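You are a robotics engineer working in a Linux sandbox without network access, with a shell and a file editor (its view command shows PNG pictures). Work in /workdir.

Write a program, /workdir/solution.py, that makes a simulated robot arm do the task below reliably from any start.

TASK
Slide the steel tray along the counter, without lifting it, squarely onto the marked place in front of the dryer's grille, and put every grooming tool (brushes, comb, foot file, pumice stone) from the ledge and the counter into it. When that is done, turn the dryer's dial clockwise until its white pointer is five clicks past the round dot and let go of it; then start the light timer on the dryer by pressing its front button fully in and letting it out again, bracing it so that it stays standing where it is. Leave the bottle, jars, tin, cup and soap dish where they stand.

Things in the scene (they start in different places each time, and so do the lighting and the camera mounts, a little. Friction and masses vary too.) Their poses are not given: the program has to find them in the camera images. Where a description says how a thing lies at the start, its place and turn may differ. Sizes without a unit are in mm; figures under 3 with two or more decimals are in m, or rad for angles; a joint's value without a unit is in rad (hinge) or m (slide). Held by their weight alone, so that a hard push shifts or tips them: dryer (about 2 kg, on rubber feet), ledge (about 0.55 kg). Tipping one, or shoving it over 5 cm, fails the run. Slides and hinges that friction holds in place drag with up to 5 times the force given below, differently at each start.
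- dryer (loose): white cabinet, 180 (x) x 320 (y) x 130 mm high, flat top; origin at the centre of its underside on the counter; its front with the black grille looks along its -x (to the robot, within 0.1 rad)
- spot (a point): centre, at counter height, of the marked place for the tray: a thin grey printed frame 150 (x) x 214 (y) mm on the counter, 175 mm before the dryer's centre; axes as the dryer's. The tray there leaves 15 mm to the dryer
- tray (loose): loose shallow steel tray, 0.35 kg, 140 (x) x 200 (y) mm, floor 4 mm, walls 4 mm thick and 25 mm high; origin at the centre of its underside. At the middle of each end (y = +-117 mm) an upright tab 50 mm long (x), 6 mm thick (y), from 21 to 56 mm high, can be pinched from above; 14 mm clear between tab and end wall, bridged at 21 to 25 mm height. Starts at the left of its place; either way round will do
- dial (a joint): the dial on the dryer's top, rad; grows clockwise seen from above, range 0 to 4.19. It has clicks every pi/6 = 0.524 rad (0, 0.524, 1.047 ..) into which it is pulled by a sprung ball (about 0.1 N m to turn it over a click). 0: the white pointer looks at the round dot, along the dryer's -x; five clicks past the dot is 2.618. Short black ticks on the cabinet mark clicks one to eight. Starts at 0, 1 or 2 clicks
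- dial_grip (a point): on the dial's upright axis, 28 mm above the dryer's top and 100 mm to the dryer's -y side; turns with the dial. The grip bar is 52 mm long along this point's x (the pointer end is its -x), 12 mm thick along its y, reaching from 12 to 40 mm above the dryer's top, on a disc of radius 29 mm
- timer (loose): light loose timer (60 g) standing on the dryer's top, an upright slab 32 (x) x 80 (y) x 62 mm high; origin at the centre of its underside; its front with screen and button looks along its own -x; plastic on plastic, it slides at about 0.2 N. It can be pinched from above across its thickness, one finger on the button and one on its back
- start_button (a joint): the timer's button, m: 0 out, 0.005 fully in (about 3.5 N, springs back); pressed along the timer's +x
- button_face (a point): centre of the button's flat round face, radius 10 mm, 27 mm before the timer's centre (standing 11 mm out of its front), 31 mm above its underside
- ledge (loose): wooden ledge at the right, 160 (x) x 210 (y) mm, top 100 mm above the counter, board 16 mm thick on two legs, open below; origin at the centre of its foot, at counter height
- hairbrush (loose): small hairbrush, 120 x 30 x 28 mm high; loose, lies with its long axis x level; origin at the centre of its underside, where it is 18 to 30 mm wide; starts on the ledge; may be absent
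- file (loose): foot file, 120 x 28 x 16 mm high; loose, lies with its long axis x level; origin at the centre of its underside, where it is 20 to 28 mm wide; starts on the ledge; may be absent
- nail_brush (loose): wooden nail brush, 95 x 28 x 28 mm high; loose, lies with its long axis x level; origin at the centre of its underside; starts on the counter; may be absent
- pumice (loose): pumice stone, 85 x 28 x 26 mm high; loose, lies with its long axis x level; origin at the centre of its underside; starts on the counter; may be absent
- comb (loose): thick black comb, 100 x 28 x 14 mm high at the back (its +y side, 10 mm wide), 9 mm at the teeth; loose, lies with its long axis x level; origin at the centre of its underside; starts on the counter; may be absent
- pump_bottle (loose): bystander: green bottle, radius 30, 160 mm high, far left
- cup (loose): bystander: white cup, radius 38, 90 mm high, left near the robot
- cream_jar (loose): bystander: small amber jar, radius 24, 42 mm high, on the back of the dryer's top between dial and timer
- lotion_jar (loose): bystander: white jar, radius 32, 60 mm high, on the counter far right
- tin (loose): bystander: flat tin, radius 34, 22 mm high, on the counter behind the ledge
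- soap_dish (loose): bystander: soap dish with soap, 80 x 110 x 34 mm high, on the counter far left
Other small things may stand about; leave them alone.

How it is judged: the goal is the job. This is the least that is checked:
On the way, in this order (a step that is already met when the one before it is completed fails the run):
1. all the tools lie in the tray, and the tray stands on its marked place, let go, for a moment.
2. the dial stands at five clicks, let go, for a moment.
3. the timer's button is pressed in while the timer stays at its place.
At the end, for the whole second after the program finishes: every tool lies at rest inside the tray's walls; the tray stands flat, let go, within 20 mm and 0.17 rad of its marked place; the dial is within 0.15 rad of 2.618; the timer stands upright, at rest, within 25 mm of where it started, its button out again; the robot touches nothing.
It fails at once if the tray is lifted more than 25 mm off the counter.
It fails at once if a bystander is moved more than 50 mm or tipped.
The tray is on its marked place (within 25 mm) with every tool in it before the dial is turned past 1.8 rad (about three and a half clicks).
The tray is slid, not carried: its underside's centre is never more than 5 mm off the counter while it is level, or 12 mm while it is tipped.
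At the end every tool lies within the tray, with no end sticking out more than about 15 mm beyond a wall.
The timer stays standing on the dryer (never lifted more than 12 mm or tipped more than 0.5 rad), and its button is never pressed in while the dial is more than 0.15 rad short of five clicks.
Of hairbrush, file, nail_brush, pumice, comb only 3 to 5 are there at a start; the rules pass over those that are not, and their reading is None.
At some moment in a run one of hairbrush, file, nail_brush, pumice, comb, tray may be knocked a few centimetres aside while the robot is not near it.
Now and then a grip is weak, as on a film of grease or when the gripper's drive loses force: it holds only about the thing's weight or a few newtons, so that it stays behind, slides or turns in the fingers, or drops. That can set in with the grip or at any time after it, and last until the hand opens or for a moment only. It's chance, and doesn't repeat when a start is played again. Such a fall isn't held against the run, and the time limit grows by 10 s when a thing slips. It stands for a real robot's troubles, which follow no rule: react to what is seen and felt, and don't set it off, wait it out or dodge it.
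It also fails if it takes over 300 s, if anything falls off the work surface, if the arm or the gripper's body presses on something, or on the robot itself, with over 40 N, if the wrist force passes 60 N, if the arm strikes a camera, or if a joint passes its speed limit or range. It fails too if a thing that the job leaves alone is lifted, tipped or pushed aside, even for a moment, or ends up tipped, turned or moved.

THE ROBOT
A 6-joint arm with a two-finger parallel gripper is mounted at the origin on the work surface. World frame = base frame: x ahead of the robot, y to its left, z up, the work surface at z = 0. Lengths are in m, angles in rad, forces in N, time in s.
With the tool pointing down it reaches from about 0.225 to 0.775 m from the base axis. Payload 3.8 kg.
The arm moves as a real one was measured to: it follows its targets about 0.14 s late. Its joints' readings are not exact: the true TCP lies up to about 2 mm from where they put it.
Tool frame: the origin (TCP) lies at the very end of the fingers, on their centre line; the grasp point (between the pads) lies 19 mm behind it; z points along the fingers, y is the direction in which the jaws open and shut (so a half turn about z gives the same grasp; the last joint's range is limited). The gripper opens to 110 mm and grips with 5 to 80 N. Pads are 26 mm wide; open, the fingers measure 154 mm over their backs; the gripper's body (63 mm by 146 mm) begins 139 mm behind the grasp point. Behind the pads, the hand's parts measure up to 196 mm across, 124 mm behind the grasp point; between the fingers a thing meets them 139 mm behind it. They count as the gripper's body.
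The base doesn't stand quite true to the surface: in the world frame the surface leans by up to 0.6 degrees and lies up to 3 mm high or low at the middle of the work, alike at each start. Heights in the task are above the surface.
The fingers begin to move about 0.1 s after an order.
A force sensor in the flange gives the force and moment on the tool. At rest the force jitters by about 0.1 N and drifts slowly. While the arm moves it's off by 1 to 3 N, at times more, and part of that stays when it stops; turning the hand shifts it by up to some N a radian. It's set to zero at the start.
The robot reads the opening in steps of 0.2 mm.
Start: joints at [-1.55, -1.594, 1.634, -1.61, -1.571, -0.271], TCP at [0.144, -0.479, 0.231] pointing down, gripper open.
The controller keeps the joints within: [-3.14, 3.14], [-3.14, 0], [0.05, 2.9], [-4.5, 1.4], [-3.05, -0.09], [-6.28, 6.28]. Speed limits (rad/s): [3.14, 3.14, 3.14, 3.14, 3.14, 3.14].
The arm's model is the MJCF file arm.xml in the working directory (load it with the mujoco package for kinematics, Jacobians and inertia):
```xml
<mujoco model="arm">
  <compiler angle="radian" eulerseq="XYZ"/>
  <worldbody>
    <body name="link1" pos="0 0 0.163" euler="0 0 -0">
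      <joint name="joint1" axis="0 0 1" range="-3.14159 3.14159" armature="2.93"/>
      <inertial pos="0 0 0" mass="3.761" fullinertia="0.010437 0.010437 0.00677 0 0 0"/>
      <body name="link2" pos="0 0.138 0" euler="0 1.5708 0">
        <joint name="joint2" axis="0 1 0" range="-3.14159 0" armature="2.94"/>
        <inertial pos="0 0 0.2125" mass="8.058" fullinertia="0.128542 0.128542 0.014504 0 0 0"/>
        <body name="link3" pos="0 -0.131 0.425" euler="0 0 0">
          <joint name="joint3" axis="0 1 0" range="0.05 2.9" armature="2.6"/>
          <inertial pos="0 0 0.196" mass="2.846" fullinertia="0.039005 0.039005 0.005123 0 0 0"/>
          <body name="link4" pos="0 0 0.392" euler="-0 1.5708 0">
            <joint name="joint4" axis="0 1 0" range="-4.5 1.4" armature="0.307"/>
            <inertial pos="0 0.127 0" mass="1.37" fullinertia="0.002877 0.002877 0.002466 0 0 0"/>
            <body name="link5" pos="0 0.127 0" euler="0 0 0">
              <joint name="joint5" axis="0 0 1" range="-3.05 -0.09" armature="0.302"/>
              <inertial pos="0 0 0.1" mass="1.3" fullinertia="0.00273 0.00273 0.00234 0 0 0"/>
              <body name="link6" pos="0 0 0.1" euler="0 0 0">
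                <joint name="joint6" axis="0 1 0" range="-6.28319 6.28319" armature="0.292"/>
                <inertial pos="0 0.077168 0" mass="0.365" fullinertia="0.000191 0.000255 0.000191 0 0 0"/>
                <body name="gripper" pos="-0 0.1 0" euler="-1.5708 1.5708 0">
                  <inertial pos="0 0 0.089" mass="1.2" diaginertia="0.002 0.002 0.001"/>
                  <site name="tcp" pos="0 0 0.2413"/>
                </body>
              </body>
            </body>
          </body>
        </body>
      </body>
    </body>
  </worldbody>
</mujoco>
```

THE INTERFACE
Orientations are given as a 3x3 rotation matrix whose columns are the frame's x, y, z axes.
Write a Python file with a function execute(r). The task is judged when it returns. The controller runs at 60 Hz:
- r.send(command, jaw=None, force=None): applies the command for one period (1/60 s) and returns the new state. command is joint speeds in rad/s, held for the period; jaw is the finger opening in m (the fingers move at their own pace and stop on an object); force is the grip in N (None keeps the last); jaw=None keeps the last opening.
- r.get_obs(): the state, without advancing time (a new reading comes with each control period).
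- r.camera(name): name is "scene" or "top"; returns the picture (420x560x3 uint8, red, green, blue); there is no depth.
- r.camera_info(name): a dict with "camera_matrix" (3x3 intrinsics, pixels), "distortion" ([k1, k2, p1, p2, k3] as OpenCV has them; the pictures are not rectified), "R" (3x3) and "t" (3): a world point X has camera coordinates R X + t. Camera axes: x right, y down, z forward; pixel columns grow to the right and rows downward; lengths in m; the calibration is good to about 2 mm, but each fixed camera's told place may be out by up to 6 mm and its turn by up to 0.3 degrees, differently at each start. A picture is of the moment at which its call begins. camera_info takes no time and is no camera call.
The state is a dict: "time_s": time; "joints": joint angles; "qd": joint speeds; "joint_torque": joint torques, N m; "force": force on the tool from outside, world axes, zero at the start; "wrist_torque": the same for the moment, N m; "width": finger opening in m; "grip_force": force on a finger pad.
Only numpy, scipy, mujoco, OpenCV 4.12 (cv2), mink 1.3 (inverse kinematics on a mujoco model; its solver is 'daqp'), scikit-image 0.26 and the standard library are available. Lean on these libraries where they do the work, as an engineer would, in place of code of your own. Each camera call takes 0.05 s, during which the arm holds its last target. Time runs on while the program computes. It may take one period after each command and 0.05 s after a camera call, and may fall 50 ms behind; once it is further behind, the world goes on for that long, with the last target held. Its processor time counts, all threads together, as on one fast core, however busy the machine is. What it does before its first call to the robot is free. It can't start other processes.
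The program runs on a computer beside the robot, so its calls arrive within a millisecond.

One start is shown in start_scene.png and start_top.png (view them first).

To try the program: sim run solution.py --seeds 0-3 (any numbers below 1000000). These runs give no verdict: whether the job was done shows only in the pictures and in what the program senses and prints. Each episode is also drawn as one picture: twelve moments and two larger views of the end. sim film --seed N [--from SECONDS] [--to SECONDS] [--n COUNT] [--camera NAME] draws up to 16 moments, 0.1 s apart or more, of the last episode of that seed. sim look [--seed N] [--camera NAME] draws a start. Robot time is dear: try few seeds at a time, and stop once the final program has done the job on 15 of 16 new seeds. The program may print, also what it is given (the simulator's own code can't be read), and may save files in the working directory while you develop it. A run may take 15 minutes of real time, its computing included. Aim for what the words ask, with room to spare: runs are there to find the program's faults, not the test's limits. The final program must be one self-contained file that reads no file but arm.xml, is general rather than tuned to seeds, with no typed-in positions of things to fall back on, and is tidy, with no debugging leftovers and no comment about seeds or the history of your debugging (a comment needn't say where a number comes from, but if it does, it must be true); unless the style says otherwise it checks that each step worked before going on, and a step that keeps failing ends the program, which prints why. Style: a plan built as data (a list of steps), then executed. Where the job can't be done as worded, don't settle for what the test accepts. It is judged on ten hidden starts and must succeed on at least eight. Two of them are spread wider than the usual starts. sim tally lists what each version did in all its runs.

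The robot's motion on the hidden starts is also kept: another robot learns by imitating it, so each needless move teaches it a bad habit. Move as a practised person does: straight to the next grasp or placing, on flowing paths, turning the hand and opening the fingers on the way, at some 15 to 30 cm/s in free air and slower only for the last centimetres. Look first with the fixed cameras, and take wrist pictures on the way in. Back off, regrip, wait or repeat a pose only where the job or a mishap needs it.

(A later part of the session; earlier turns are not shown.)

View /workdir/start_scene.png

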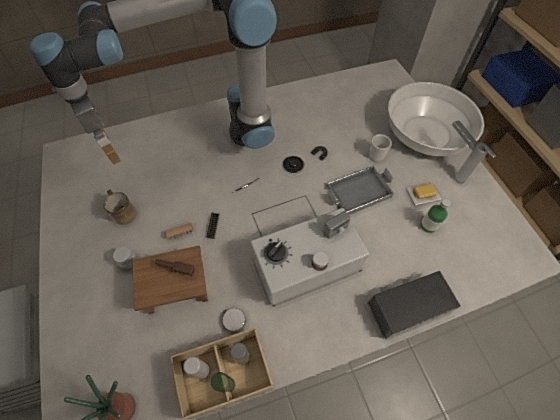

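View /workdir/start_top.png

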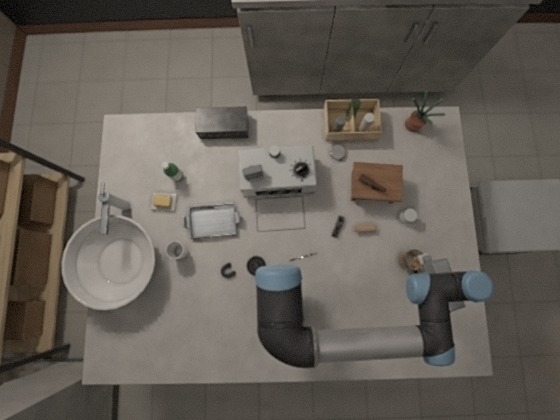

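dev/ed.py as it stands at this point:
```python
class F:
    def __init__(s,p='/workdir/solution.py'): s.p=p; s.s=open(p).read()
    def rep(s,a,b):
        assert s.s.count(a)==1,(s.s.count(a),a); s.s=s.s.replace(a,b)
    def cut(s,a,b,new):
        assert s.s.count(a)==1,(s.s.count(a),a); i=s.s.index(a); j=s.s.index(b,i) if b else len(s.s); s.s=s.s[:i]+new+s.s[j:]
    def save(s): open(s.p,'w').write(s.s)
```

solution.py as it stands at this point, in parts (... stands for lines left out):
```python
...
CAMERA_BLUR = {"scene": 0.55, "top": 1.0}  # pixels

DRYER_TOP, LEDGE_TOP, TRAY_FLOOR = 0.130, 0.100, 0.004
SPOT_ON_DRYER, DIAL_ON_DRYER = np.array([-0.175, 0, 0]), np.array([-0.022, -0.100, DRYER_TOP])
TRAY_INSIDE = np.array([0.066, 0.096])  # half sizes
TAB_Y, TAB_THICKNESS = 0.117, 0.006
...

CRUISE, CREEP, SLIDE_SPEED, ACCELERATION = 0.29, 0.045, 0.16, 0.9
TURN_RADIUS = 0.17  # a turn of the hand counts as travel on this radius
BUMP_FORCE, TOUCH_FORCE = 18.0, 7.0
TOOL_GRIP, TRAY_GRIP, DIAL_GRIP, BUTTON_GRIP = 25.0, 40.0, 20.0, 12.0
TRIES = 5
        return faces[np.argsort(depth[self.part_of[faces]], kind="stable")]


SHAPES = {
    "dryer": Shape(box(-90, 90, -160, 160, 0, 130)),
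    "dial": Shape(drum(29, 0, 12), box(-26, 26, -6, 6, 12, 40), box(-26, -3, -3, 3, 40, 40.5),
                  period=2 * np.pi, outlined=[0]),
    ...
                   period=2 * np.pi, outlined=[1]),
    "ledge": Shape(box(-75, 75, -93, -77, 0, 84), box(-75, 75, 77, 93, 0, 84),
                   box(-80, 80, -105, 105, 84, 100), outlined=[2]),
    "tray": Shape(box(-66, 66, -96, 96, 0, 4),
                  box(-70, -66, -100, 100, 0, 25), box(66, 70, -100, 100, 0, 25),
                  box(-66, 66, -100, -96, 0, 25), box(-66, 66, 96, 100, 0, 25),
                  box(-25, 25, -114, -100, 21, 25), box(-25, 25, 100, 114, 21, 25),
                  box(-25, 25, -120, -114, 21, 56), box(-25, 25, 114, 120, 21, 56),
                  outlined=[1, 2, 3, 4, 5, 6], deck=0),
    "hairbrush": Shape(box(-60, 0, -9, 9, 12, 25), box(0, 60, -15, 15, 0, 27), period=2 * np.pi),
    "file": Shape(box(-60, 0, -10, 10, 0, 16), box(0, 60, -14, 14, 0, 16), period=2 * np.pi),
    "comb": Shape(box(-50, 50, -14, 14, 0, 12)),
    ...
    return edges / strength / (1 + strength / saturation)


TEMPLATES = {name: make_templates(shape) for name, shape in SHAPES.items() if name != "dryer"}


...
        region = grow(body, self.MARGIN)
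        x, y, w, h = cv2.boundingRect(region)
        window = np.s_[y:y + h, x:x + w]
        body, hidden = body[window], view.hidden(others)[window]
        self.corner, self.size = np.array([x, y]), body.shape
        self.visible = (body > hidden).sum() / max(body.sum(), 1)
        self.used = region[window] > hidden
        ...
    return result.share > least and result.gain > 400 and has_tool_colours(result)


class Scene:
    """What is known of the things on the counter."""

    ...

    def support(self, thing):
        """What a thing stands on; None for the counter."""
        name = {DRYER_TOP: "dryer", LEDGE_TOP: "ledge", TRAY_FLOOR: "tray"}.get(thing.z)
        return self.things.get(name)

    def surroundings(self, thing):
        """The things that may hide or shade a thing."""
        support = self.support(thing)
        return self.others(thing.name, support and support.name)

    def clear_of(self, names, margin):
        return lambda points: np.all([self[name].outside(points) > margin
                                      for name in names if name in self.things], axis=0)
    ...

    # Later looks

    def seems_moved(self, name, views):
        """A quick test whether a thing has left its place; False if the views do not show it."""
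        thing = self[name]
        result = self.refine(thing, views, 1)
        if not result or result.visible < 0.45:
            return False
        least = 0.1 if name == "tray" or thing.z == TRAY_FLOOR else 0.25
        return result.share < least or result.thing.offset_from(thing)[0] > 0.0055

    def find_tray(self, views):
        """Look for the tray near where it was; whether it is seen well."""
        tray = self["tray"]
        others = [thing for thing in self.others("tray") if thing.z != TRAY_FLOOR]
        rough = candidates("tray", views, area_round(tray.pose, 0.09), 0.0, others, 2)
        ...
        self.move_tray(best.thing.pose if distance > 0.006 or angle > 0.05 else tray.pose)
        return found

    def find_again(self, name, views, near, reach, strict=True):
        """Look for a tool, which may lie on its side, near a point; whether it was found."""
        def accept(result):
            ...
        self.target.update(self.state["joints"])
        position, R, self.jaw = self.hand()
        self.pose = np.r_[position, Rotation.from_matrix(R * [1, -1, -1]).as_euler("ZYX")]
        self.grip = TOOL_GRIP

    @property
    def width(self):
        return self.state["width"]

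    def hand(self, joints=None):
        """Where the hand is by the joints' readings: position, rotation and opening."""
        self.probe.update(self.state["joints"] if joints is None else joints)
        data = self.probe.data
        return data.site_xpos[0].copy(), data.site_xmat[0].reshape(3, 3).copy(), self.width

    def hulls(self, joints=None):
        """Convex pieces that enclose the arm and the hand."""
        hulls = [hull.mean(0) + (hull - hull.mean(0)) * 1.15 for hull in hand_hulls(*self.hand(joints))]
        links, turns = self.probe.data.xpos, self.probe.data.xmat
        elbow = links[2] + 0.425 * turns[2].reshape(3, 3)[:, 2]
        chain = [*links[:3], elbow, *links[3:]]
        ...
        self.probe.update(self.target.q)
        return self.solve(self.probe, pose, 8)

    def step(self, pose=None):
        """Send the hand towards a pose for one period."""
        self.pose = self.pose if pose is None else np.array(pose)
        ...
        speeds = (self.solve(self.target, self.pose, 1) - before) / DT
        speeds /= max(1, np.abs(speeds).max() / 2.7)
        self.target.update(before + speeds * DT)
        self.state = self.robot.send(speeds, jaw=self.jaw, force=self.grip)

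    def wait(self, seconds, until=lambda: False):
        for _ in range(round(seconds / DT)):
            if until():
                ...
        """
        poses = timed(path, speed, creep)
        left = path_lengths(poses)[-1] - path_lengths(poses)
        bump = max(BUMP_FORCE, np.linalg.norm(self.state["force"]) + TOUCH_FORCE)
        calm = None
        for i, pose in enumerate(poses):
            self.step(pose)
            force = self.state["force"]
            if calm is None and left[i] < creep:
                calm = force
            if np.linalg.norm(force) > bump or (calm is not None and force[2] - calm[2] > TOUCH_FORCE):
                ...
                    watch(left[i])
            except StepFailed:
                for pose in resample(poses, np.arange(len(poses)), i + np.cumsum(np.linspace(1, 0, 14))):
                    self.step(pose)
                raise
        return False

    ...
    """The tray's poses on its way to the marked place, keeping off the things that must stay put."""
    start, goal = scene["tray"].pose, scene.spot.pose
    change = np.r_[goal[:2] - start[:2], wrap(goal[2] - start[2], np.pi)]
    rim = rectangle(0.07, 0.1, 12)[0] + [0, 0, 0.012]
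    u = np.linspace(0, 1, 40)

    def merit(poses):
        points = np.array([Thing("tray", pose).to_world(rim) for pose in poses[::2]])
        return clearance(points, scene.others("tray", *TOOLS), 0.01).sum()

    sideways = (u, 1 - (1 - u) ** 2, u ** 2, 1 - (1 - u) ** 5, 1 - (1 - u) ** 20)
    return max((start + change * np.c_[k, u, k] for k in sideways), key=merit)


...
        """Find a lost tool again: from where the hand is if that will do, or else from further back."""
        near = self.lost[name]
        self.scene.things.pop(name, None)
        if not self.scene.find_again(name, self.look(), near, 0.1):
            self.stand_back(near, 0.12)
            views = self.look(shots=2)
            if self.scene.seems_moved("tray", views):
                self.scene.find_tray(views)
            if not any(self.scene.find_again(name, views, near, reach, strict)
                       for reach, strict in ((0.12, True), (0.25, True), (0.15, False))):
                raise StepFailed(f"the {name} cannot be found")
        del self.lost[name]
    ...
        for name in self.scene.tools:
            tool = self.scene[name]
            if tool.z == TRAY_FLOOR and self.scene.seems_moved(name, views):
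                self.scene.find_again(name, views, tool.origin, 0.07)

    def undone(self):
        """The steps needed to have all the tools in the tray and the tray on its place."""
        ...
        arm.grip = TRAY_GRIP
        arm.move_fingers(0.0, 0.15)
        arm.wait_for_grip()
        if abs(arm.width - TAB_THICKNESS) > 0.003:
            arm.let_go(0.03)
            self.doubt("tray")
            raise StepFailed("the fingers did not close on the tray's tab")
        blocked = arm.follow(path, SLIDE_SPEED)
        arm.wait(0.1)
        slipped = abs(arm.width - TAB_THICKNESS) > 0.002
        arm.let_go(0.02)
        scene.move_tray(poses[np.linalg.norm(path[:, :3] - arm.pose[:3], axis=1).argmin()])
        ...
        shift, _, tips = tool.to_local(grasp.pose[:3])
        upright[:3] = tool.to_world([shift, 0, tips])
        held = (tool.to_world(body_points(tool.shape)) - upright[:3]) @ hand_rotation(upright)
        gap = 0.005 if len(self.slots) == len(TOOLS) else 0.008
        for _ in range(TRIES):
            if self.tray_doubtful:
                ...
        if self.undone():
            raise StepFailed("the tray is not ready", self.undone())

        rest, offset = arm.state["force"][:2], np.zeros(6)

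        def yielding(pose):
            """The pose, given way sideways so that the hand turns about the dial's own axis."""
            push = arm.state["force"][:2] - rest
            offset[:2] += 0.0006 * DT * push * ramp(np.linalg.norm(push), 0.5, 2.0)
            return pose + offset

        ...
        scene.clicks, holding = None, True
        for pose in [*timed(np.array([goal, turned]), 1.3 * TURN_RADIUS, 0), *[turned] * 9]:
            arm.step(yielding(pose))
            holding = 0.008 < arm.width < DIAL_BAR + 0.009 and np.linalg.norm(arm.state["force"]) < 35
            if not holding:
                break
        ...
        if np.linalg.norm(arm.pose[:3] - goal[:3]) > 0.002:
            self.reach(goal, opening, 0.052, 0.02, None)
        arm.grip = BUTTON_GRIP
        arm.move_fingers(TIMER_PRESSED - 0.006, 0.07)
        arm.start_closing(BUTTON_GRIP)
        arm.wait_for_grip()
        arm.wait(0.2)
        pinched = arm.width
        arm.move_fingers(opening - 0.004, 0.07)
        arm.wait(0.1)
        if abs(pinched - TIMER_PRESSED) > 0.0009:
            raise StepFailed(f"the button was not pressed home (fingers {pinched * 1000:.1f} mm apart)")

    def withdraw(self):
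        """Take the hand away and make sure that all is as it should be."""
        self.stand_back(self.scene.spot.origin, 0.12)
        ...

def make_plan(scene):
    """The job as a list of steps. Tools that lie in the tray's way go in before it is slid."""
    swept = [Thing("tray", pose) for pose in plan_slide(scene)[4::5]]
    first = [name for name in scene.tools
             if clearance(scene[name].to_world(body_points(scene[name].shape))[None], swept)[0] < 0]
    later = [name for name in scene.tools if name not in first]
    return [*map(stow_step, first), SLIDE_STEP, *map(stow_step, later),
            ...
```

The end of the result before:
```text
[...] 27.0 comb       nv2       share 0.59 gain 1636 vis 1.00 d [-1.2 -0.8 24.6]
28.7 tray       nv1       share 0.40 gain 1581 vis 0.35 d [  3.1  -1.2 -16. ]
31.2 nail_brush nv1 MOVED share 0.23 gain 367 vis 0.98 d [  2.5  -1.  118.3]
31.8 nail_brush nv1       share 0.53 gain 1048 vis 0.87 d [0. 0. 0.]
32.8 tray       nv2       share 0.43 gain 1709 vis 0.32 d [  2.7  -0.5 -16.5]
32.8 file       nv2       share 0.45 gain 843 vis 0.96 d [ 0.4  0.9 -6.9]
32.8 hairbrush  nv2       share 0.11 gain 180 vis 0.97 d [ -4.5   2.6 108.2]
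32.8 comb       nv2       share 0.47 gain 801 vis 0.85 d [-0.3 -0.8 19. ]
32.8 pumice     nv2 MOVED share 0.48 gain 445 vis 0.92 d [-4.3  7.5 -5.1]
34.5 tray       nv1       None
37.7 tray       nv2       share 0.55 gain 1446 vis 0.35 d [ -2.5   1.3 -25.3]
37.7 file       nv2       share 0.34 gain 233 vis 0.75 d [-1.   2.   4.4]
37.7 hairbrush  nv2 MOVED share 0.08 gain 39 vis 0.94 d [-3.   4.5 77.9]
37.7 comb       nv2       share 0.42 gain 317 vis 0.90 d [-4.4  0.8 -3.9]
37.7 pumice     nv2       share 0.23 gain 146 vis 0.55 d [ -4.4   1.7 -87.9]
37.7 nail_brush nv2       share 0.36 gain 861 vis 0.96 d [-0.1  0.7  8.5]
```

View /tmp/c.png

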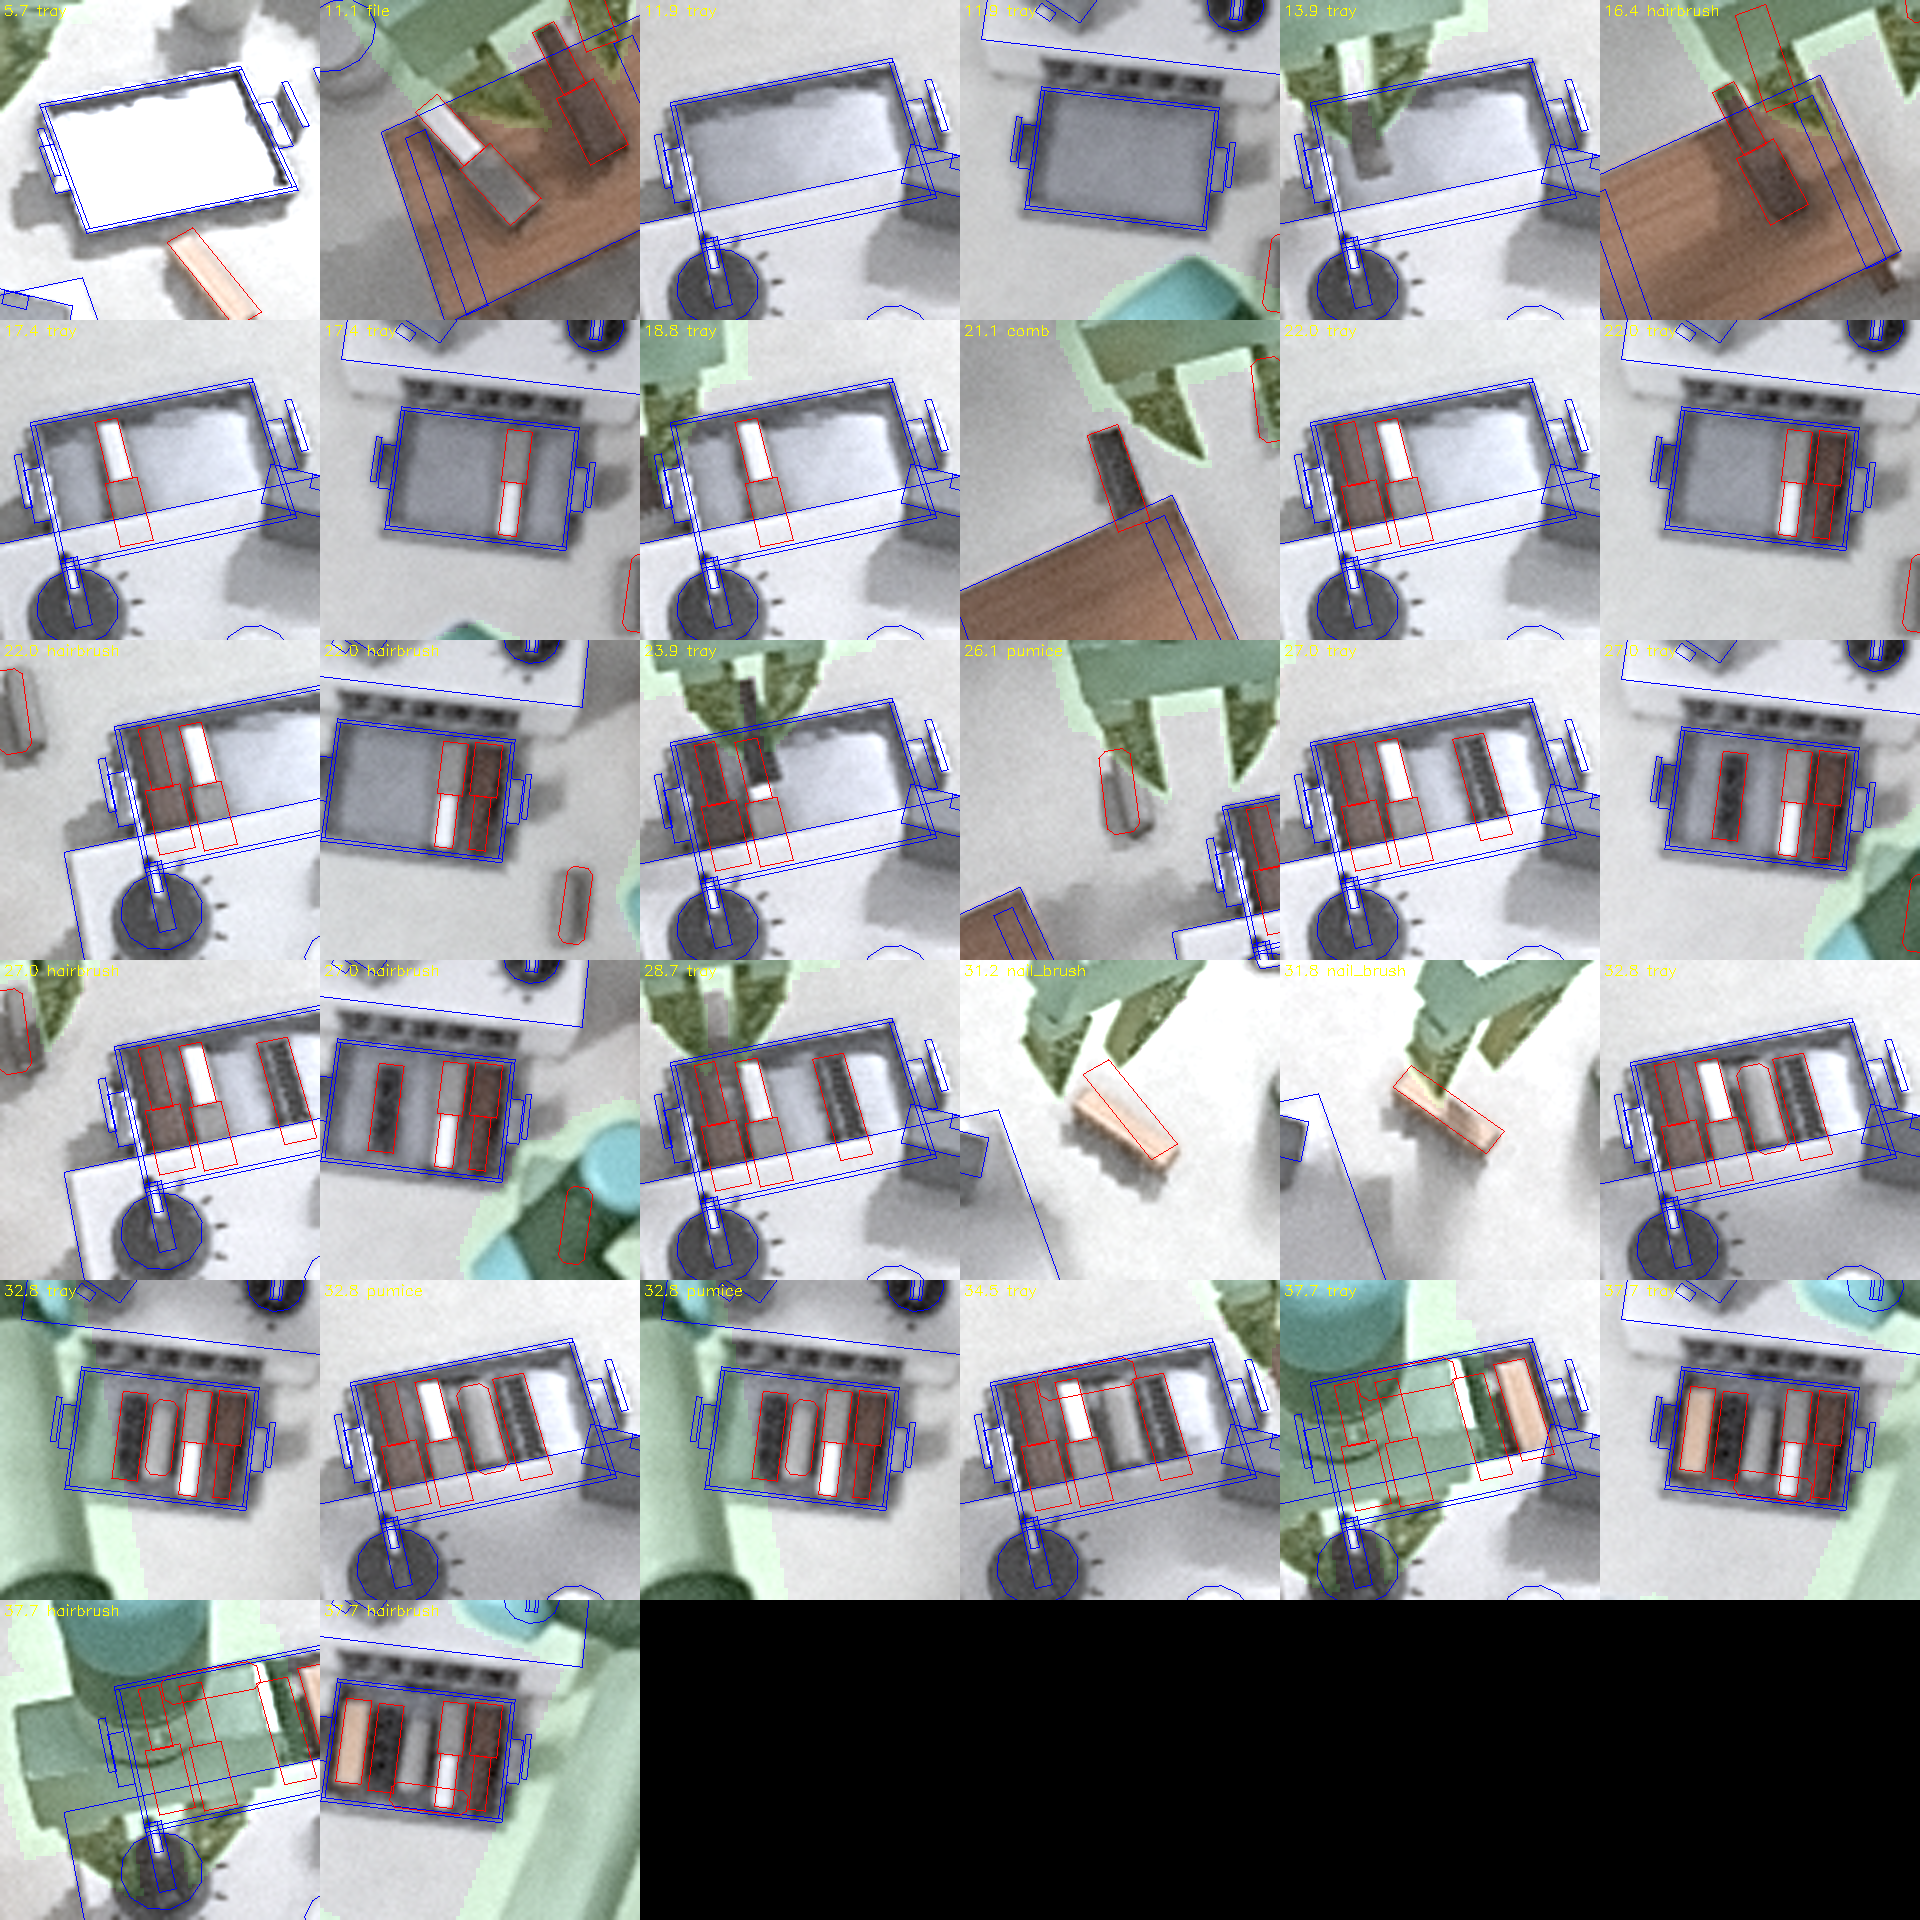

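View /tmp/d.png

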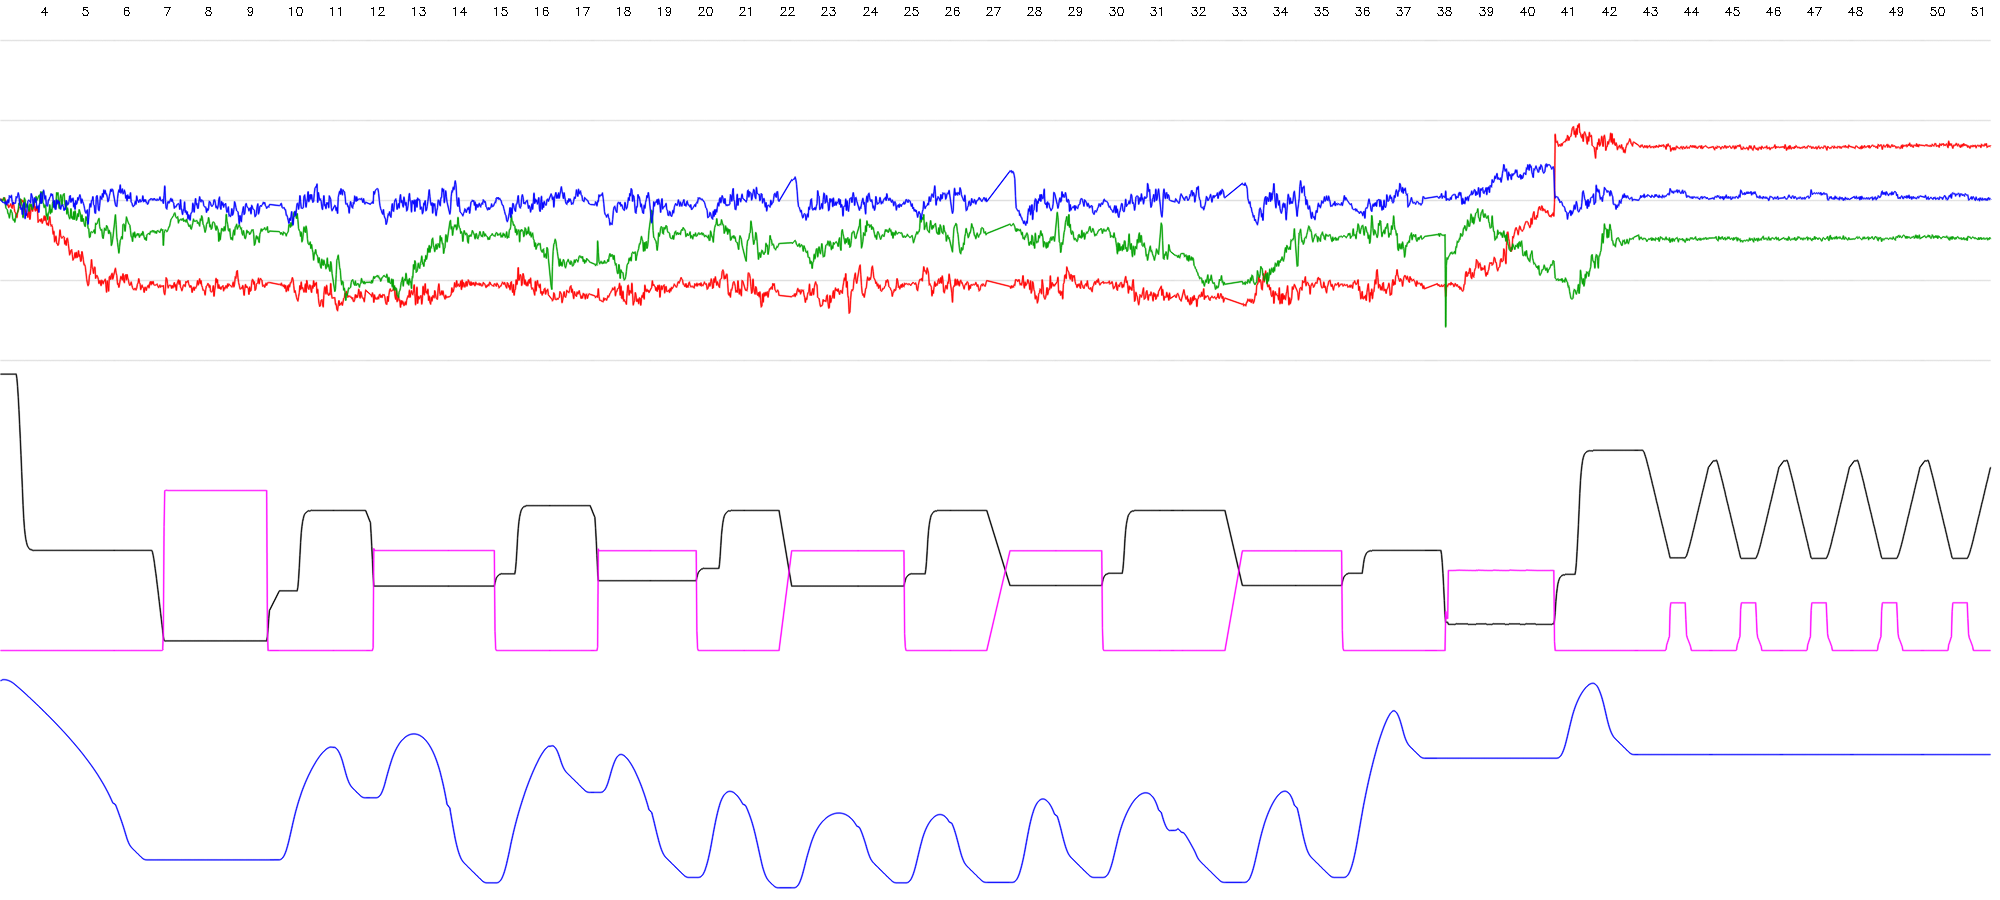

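```bash
cd /workdir; export OPENBLAS_NUM_THREADS=1 OMP_NUM_THREADS=1; cd dev; python - <<'E'
from ed import F
f=F()
# force offset
f.rep("""        self.grip = TOOL_GRIP

    @property
    def width(self):
        return self.state["width"]
""","""        self.grip = TOOL_GRIP
        self.zeroed_R, self.normal, self.moment = R, 0.3 * np.eye(3), np.zeros(3)
        self.force = np.zeros(3)

    @property
    def width(self):
        return self.state["width"]

    def read_force(self, free):
        \"\"\"Take off the sensor's offset, which turns with the hand; it is learnt in free air.\"\"\"
        turned, reading = self.hand()[1] - self.zeroed_R, self.state["force"]
        self.force = reading - turned @ np.linalg.solve(self.normal, self.moment)
        if free and np.linalg.norm(self.force) < TOUCH_FORCE:
            self.normal += turned.T @ turned
            self.moment += turned.T @ reading
""")
f.rep("def step(self, pose=None):","def step(self, pose=None, free=False):")
f.rep("force=self.grip)\n","force=self.grip)\n        self.read_force(free)\n")
f.rep('np.linalg.norm(self.state["force"]) + TOUCH','np.linalg.norm(self.force) + TOUCH')
f.rep("""            self.step(pose)
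            force = self.state["force"]
""","""            self.step(pose, free=speed == CRUISE and 0.04 < left[i] < left[0] - 0.04)
            force = self.force
""")
f.rep("BUMP_FORCE, TOUCH_FORCE = 18.0, 7.0","BUMP_FORCE, TOUCH_FORCE = 14.0, 7.0")
f.rep('rest, offset = arm.state["force"][:2], np.zeros(6)','rest, offset = arm.force[:2], np.zeros(6)')
f.rep('push = arm.state["force"][:2] - rest','push = arm.force[:2] - rest')
f.rep("ramp(np.linalg.norm(push), 0.5, 2.0)","ramp(np.linalg.norm(push), 1.0, 3.0)")
f.rep('np.linalg.norm(arm.state["force"]) < 35','np.linalg.norm(arm.force) < 30')
# widths
f.rep("if abs(arm.width - TAB_THICKNESS) > 0.003:","if not 0.002 < arm.width < TAB_THICKNESS + 0.002:")
f.rep("slipped = abs(arm.width - TAB_THICKNESS) > 0.002","slipped = not 0.002 < arm.width < TAB_THICKNESS + 0.001")
f.rep("gap = 0.005 if len(self.slots) == len(TOOLS) else 0.008","gap = 0.006 if len(self.slots) == len(TOOLS) else 0.009")
f.rep("        pinched = arm.width\n","        pinched, force = arm.width, arm.state[\"grip_force\"]\n")
f.cut("        if abs(pinched - TIMER_PRESSED)","    def withdraw",'''        if not (TIMER_PRESSED - 0.003 < pinched < TIMER_PRESSED and force > BUTTON_GRIP / 2):
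            raise StepFailed(f"the button did not go in ({pinched * 1000:.1f} mm at {force:.1f} N)")

''')
f.rep("        arm.move_fingers(opening - 0.004, 0.07)\n        arm.wait(0.1)\n","        arm.move_fingers(TIMER_FREE + 0.006, 0.07)\n        arm.jaw = opening\n        arm.wait(0.2)\n")
f.rep("        arm.move_fingers(TIMER_PRESSED - 0.006, 0.07)","        arm.move_fingers(TIMER_PRESSED - 0.006, 0.09)")
# slide path avoids tools when it can
f.rep("""        return clearance(points, scene.others("tray", *TOOLS), 0.01).sum()""","""        loose = [scene[name] for name in scene.tools if scene[name].z != TRAY_FLOOR]
        return (10 * clearance(points, scene.others("tray", *TOOLS), 0.01).sum()
                + clearance(points, loose, 0.008).sum())""")
f.rep("rim = rectangle(0.07, 0.1, 12)[0] + [0, 0, 0.012]","rim = rectangle(0.07, 0.1, 20)[0] + [0, 0, 0.008]")
f.rep("sideways = (u, 1 - (1 - u) ** 2, u ** 2, 1 - (1 - u) ** 5, 1 - (1 - u) ** 20)\n    return max((start + change * np.c_[k, u, k] for k in sideways), key=merit)",
"paces = (u, 1 - (1 - u) ** 2, u ** 2, 1 - (1 - u) ** 5, u ** 4, 1 - (1 - u) ** 20)\n    return max((start + change * np.c_[ahead, u, turn] for ahead in paces for turn in paces[:3]),\n               key=merit)")
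f.rep("plan_slide(scene)[4::5]]","plan_slide(scene)[3::2]]")
f.rep("swept)[0] < 0]","swept)[0] < -0.003]")
# walls mask
f.rep('''    "hairbrush": Shape(''','''    "tray_walls": Shape(*TRAY_WALLS),
    "hairbrush": Shape(''')
f.rep('''Shape(box(-66, 66, -96, 96, 0, 4),
                  box(-70, -66, -100, 100, 0, 25), box(66, 70, -100, 100, 0, 25),
                  box(-66, 66, -100, -96, 0, 25), box(-66, 66, 96, 100, 0, 25),
''','''Shape(box(-66, 66, -96, 96, 0, 4), *TRAY_WALLS,
''')
f.rep("SHAPES = {\n","""TRAY_WALLS = (box(-70, -66, -100, 100, 0, 25), box(66, 70, -100, 100, 0, 25),
              box(-66, 66, -100, -96, 0, 25), box(-66, 66, 96, 100, 0, 25))
SHAPES = {
""")
f.rep('if name != "dryer"}','\n             if name not in ("dryer", "tray_walls")}')
f.rep("""        return self.others(thing.name, support and support.name)

    def clear_of""","""        walls = [replace(support, name="tray_walls")] if thing.z == TRAY_FLOOR else []
        return self.others(thing.name, support and support.name) + walls

    def clear_of""")
f.rep("""        body, hidden = body[window], view.hidden(others)[window]
""","""        if thing.name == "tray":
            body = view.camera.mask(replace(thing, name="tray_walls").hulls())
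        body, hidden = body[window], view.hidden(others)[window]
""")
f.cut("    def seems_moved(","    def find_tray",'''    def seems_moved(self, name, views):
        """A quick test whether a thing has left its place; False if the views do not show it."""
        thing = self[name]
        result = self.refine(thing, views, 1)
        if not result or result.visible < 0.45:
            return False
        if thing.z == TRAY_FLOOR:
            return result.share < 0.05 or not has_tool_colours(result)
        least = 0.15 if name == "tray" else 0.25
        return result.share < least or result.thing.offset_from(thing)[0] > 0.0065

''')
f.rep("""                self.scene.find_again(name, views, tool.origin, 0.07)
""","""                self.scene.find_again(name, views, tool.origin, 0.07, lambda result: is_tool(result))
""".replace("lambda result: is_tool(result)","is_tool"))
f.cut("    def find_again(","\n\n# ---",'''    def find_again(self, name, views, near, reach, test):
        """Look for a fit of a tool near a point that passes a test; whether there is one."""
        def accept(result):
            return (np.linalg.norm(result.thing.pose[:2] - near[:2]) < reach * 1.4
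                    and result.visible > 0.55 and test(result))

        levels = [0.0] + [z for z, deck in DECKS.items() if self[deck].outside(near) < reach
                          and (deck != "dryer" or test is is_something)]
        found = self.find_tool(name, views, levels, area_round(near, reach), accept)
        if found:
            self.things[name] = found
        return bool(found)
''')
f.rep('''        name = {DRYER_TOP: "dryer", LEDGE_TOP: "ledge", TRAY_FLOOR: "tray"}.get(thing.z)
        return self.things.get(name)''','''        return self.things.get(DECKS.get(thing.z))''')
f.rep("SPOT_ON_DRYER, DIAL","DECKS = {DRYER_TOP: \"dryer\", LEDGE_TOP: \"ledge\", TRAY_FLOOR: \"tray\"}\nSPOT_ON_DRYER, DIAL")
f.rep("class Scene:",'''def is_something(result):
    """Whether a fit shows a thing of the tool's size, which may be the tool turned over."""
    return result.share > 0.25 and result.gain > 250


def may_be_tool(result):
    """Whether a fit will do for a tool that is known to be near."""
    return is_something(result) and has_tool_colours(result)


class Scene:''')
f.rep("self.look(), near, 0.1):","self.look(), near, 0.1, is_tool):")
f.rep("""reach, strict)
                       for reach, strict in ((0.12, True), (0.25, True), (0.15, False))):""","""reach, test) for reach, test in
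                       ((0.12, may_be_tool), (0.25, is_tool), (0.15, is_something))):""")
f.save()
E
cd ..; python dev/dry.py 'data/g00[0-7].pkl' | cut -c1-150; sim run dev/wrap.py --seeds 1-4
```

```text
g000 T 37.2 vmax 1.63 q6 -1.7..2.2 q3min 1.19 ikerr 0.0000 room 0.010 0.003 zmax 0.23 gaps [(5.5, 0.07), (7.8, 0.06), (12.0, 0.07), (16.6, 0.08), (22.
 33.1 s  could not start the timer: the button did not go in (38.0 mm at 12.0 N)
 34.1 s  could not start the timer: the button did not go in (38.0 mm at 12.0 N)
 35.1 s  could not start the timer: the button did not go in (38.0 mm at 12.0 N)
 36.2 s  could not start the timer: the button did not go in (38.0 mm at 12.0 N)
 37.2 s  could not start the timer: the button did not go in (38.0 mm at 12.0 N)
Giving up after 5 tries to start the timer.
g001 T 41.9 vmax 1.30 q6 -1.3..2.3 q3min 1.19 ikerr 0.0000 room 0.030 0.019 zmax 0.23 gaps [(13.5, 0.05), (17.8, 0.07), (22.4, 0.07), (26.9, 0.07), (3
 37.0 s  could not start the timer: the button did not go in (38.0 mm at 12.0 N)
 38.2 s  could not start the timer: the button did not go in (38.0 mm at 12.0 N)
 39.5 s  could not start the timer: the button did not go in (38.0 mm at 12.0 N)
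 40.7 s  could not start the timer: the button did not go in (38.0 mm at 12.0 N)
 41.9 s  could not start the timer: the button did not go in (38.0 mm at 12.0 N)
Giving up after 5 tries to start the timer.
g002 T 34.3 vmax 1.30 q6 -1.9..2.4 q3min 1.18 ikerr 0.0000 room 0.007 0.030 zmax 0.23 gaps [(18.9, 0.07)]
 29.4 s  could not start the timer: the button did not go in (38.0 mm at 12.0 N)
 30.6 s  could not start the timer: the button did not go in (38.0 mm at 12.0 N)
 31.8 s  could not start the timer: the button did not go in (38.0 mm at 12.0 N)
 33.1 s  could not start the timer: the button did not go in (38.0 mm at 12.0 N)
 34.3 s  could not start the timer: the button did not go in (38.0 mm at 12.0 N)
Giving up after 5 tries to start the timer.
g003 T 44.6 vmax 1.30 q6 -1.8..2.3 q3min 1.31 ikerr 0.0000 room 0.012 0.019 zmax 0.23 gaps [(12.6, 0.05), (17.7, 0.06), (23.7, 0.09), (29.1, 0.09), (3
 39.7 s  could not start the timer: the button did not go in (38.0 mm at 12.0 N)
 40.9 s  could not start the timer: the button did not go in (38.0 mm at 12.0 N)
 42.1 s  could not start the timer: the button did not go in (38.0 mm at 12.0 N)
 43.4 s  could not start the timer: the button did not go in (38.0 mm at 12.0 N)
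 44.6 s  could not start the timer: the button did not go in (38.0 mm at 12.0 N)
Giving up after 5 tries to start the timer.
g004 T 42.5 vmax 1.30 q6 -1.0..2.2 q3min 1.07 ikerr 0.0000 room 0.030 0.030 zmax 0.23 gaps [(11.9, 0.06), (17.0, 0.07), (22.6, 0.07), (27.5, 0.07), (3
 37.6 s  could not start the timer: the button did not go in (38.0 mm at 12.0 N)
 38.8 s  could not start the timer: the button did not go in (38.0 mm at 12.0 N)
 40.0 s  could not start the timer: the button did not go in (38.0 mm at 12.0 N)
 41.2 s  could not start the timer: the button did not go in (38.0 mm at 12.0 N)
 42.5 s  could not start the timer: the button did not go in (38.0 mm at 12.0 N)
Giving up after 5 tries to start the timer.
g005 T 35.4 vmax 1.30 q6 -1.0..2.3 q3min 1.29 ikerr 0.0000 room 0.009 0.016 zmax 0.23 gaps [(6.1, 0.06), (12.8, 0.05), (17.3, 0.06), (21.9, 0.07), (26
 31.5 s  could not start the timer: the button did not go in (38.0 mm at 12.0 N)
 32.5 s  could not start the timer: the button did not go in (38.0 mm at 12.0 N)
 33.4 s  could not start the timer: the button did not go in (38.0 mm at 12.0 N)
 34.4 s  could not start the timer: the button did not go in (38.0 mm at 12.0 N)
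 35.4 s  could not start the timer: the button did not go in (38.0 mm at 12.0 N)
Giving up after 5 tries to start the timer.
g006 T 42.6 vmax 1.30 q6 -1.1..2.4 q3min 1.09 ikerr 0.0000 room 0.007 0.021 zmax 0.22 gaps [(18.3, 0.06), (23.4, 0.06), (28.7, 0.07), (34.0, 0.06)]
 38.7 s  could not start the timer: the button did not go in (38.0 mm at 12.0 N)
 39.7 s  could not start the timer: the button did not go in (38.0 mm at 12.0 N)
 40.6 s  could not start the timer: the button did not go in (38.0 mm at 12.0 N)
 41.6 s  could not start the timer: the button did not go in (38.0 mm at 12.0 N)
 42.6 s  could not start the timer: the button did not go in (38.0 mm at 12.0 N)
Giving up after 5 tries to start the timer.
g007 T 38.0 vmax 1.62 q6 -2.3..2.4 q3min 1.16 ikerr 0.0000 room 0.017 0.005 zmax 0.22 gaps [(12.1, 0.05), (16.7, 0.07), (21.8, 0.06)]
 33.2 s  could not start the timer: the button did not go in (38.0 mm at 12.0 N)
 34.4 s  could not start the timer: the button did not go in (38.0 mm at 12.0 N)
 35.6 s  could not start the timer: the button did not go in (38.0 mm at 12.0 N)
 36.8 s  could not start the timer: the button did not go in (38.0 mm at 12.0 N)
 38.0 s  could not start the timer: the button did not go in (38.0 mm at 12.0 N)
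Giving up after 5 tries to start the timer.
seed 1: ran (44.91 s, 4.41 s of it while the program computed)
  peaks (forces smoothed over 0.04 s; joint_speed as a share of its limit): {'wrist_N': 3.91, 'joint_speed': 0.51}
  printed:
     10.1 s  done: slide the tray onto its place
     15.5 s  done: put the hairbrush in the tray
     17.9 s  could not put the comb in the tray: the tool slipped out of the fingers
     21.4 s  done: put the comb in the tray
     26.9 s  done: put the pumice in the tray
     32.5 s  done: put the nail_brush in the tray
     37.2 s  done: turn the dial to five clicks
     41.4 s  done: start the timer
     43.3 s  done: withdraw and check
    log 6010
seed 2: ran (54.15 s, 3.2 s of it while the program computed)
  peaks (forces smoothed over 0.04 s; joint_speed as a share of its limit): {'wrist_N': 5.69, 'joint_speed': 0.41}
  printed:
      9.6 s  done: slide the tray onto its place
     13.9 s  done: put the file in the tray
     19.3 s  done: put the hairbrush in the tray
     22.7 s  could not put the comb in the tray: the tool slipped out of the fingers
     31.0 s  done: put the comb in the tray
     36.8 s  done: put the pumice in the tray
     42.5 s  done: put the nail_brush in the tray
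     47.1 s  done: turn the dial to five clicks
     50.9 s  done: start the timer
     52.6 s  done: withdraw and check
    log 4347
seed 3: ran (55.85 s, 5.72 s of it while the program computed)
  peaks (forces smoothed over 0.04 s; joint_speed as a share of its limit): {'wrist_N': 6.54, 'joint_speed': 0.41}
  printed:
      9.4 s  done: slide the tray onto its place
     14.1 s  done: put the file in the tray
     15.9 s  could not put the hairbrush in the tray: the hairbrush seems to have moved
     24.6 s  done: put the hairbrush in the tray
     30.6 s  done: put the comb in the tray
     36.0 s  done: put the pumice in the tray
     41.5 s  done: put the nail_brush in the tray
     41.5 s  could not turn the dial to five clicks: the tray is not ready
     44.0 s  done: slide the tray onto its place
     48.7 s  done: turn the dial to five clicks
     52.1 s  done: start the timer
     54.0 s  done: withdraw and check
    log 9569
seed 4: ran (37.2 s, 2.55 s of it while the program computed)
  peaks (forces smoothed over 0.04 s; joint_speed as a share of its limit): {'wrist_N': 12.61, 'joint_speed': 0.41}
  printed:
      8.4 s  done: slide the tray onto its place
     13.5 s  done: put the hairbrush in the tray
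     19.9 s  done: put the pumice in the tray
     25.9 s  done: put the nail_brush in the tray
     30.5 s  done: turn the dial to five clicks
     33.9 s  done: start the timer
     35.6 s  done: withdraw and check
    log 5907
seed 1 drawn, picture: /workdir/pics/film_27_1.png
seed 2 drawn, picture: /workdir/pics/film_27_2.png
seed 3 drawn, picture: /workdir/pics/film_27_3.png
seed 4 drawn, picture: /workdir/pics/film_27_4.png
4 run
```

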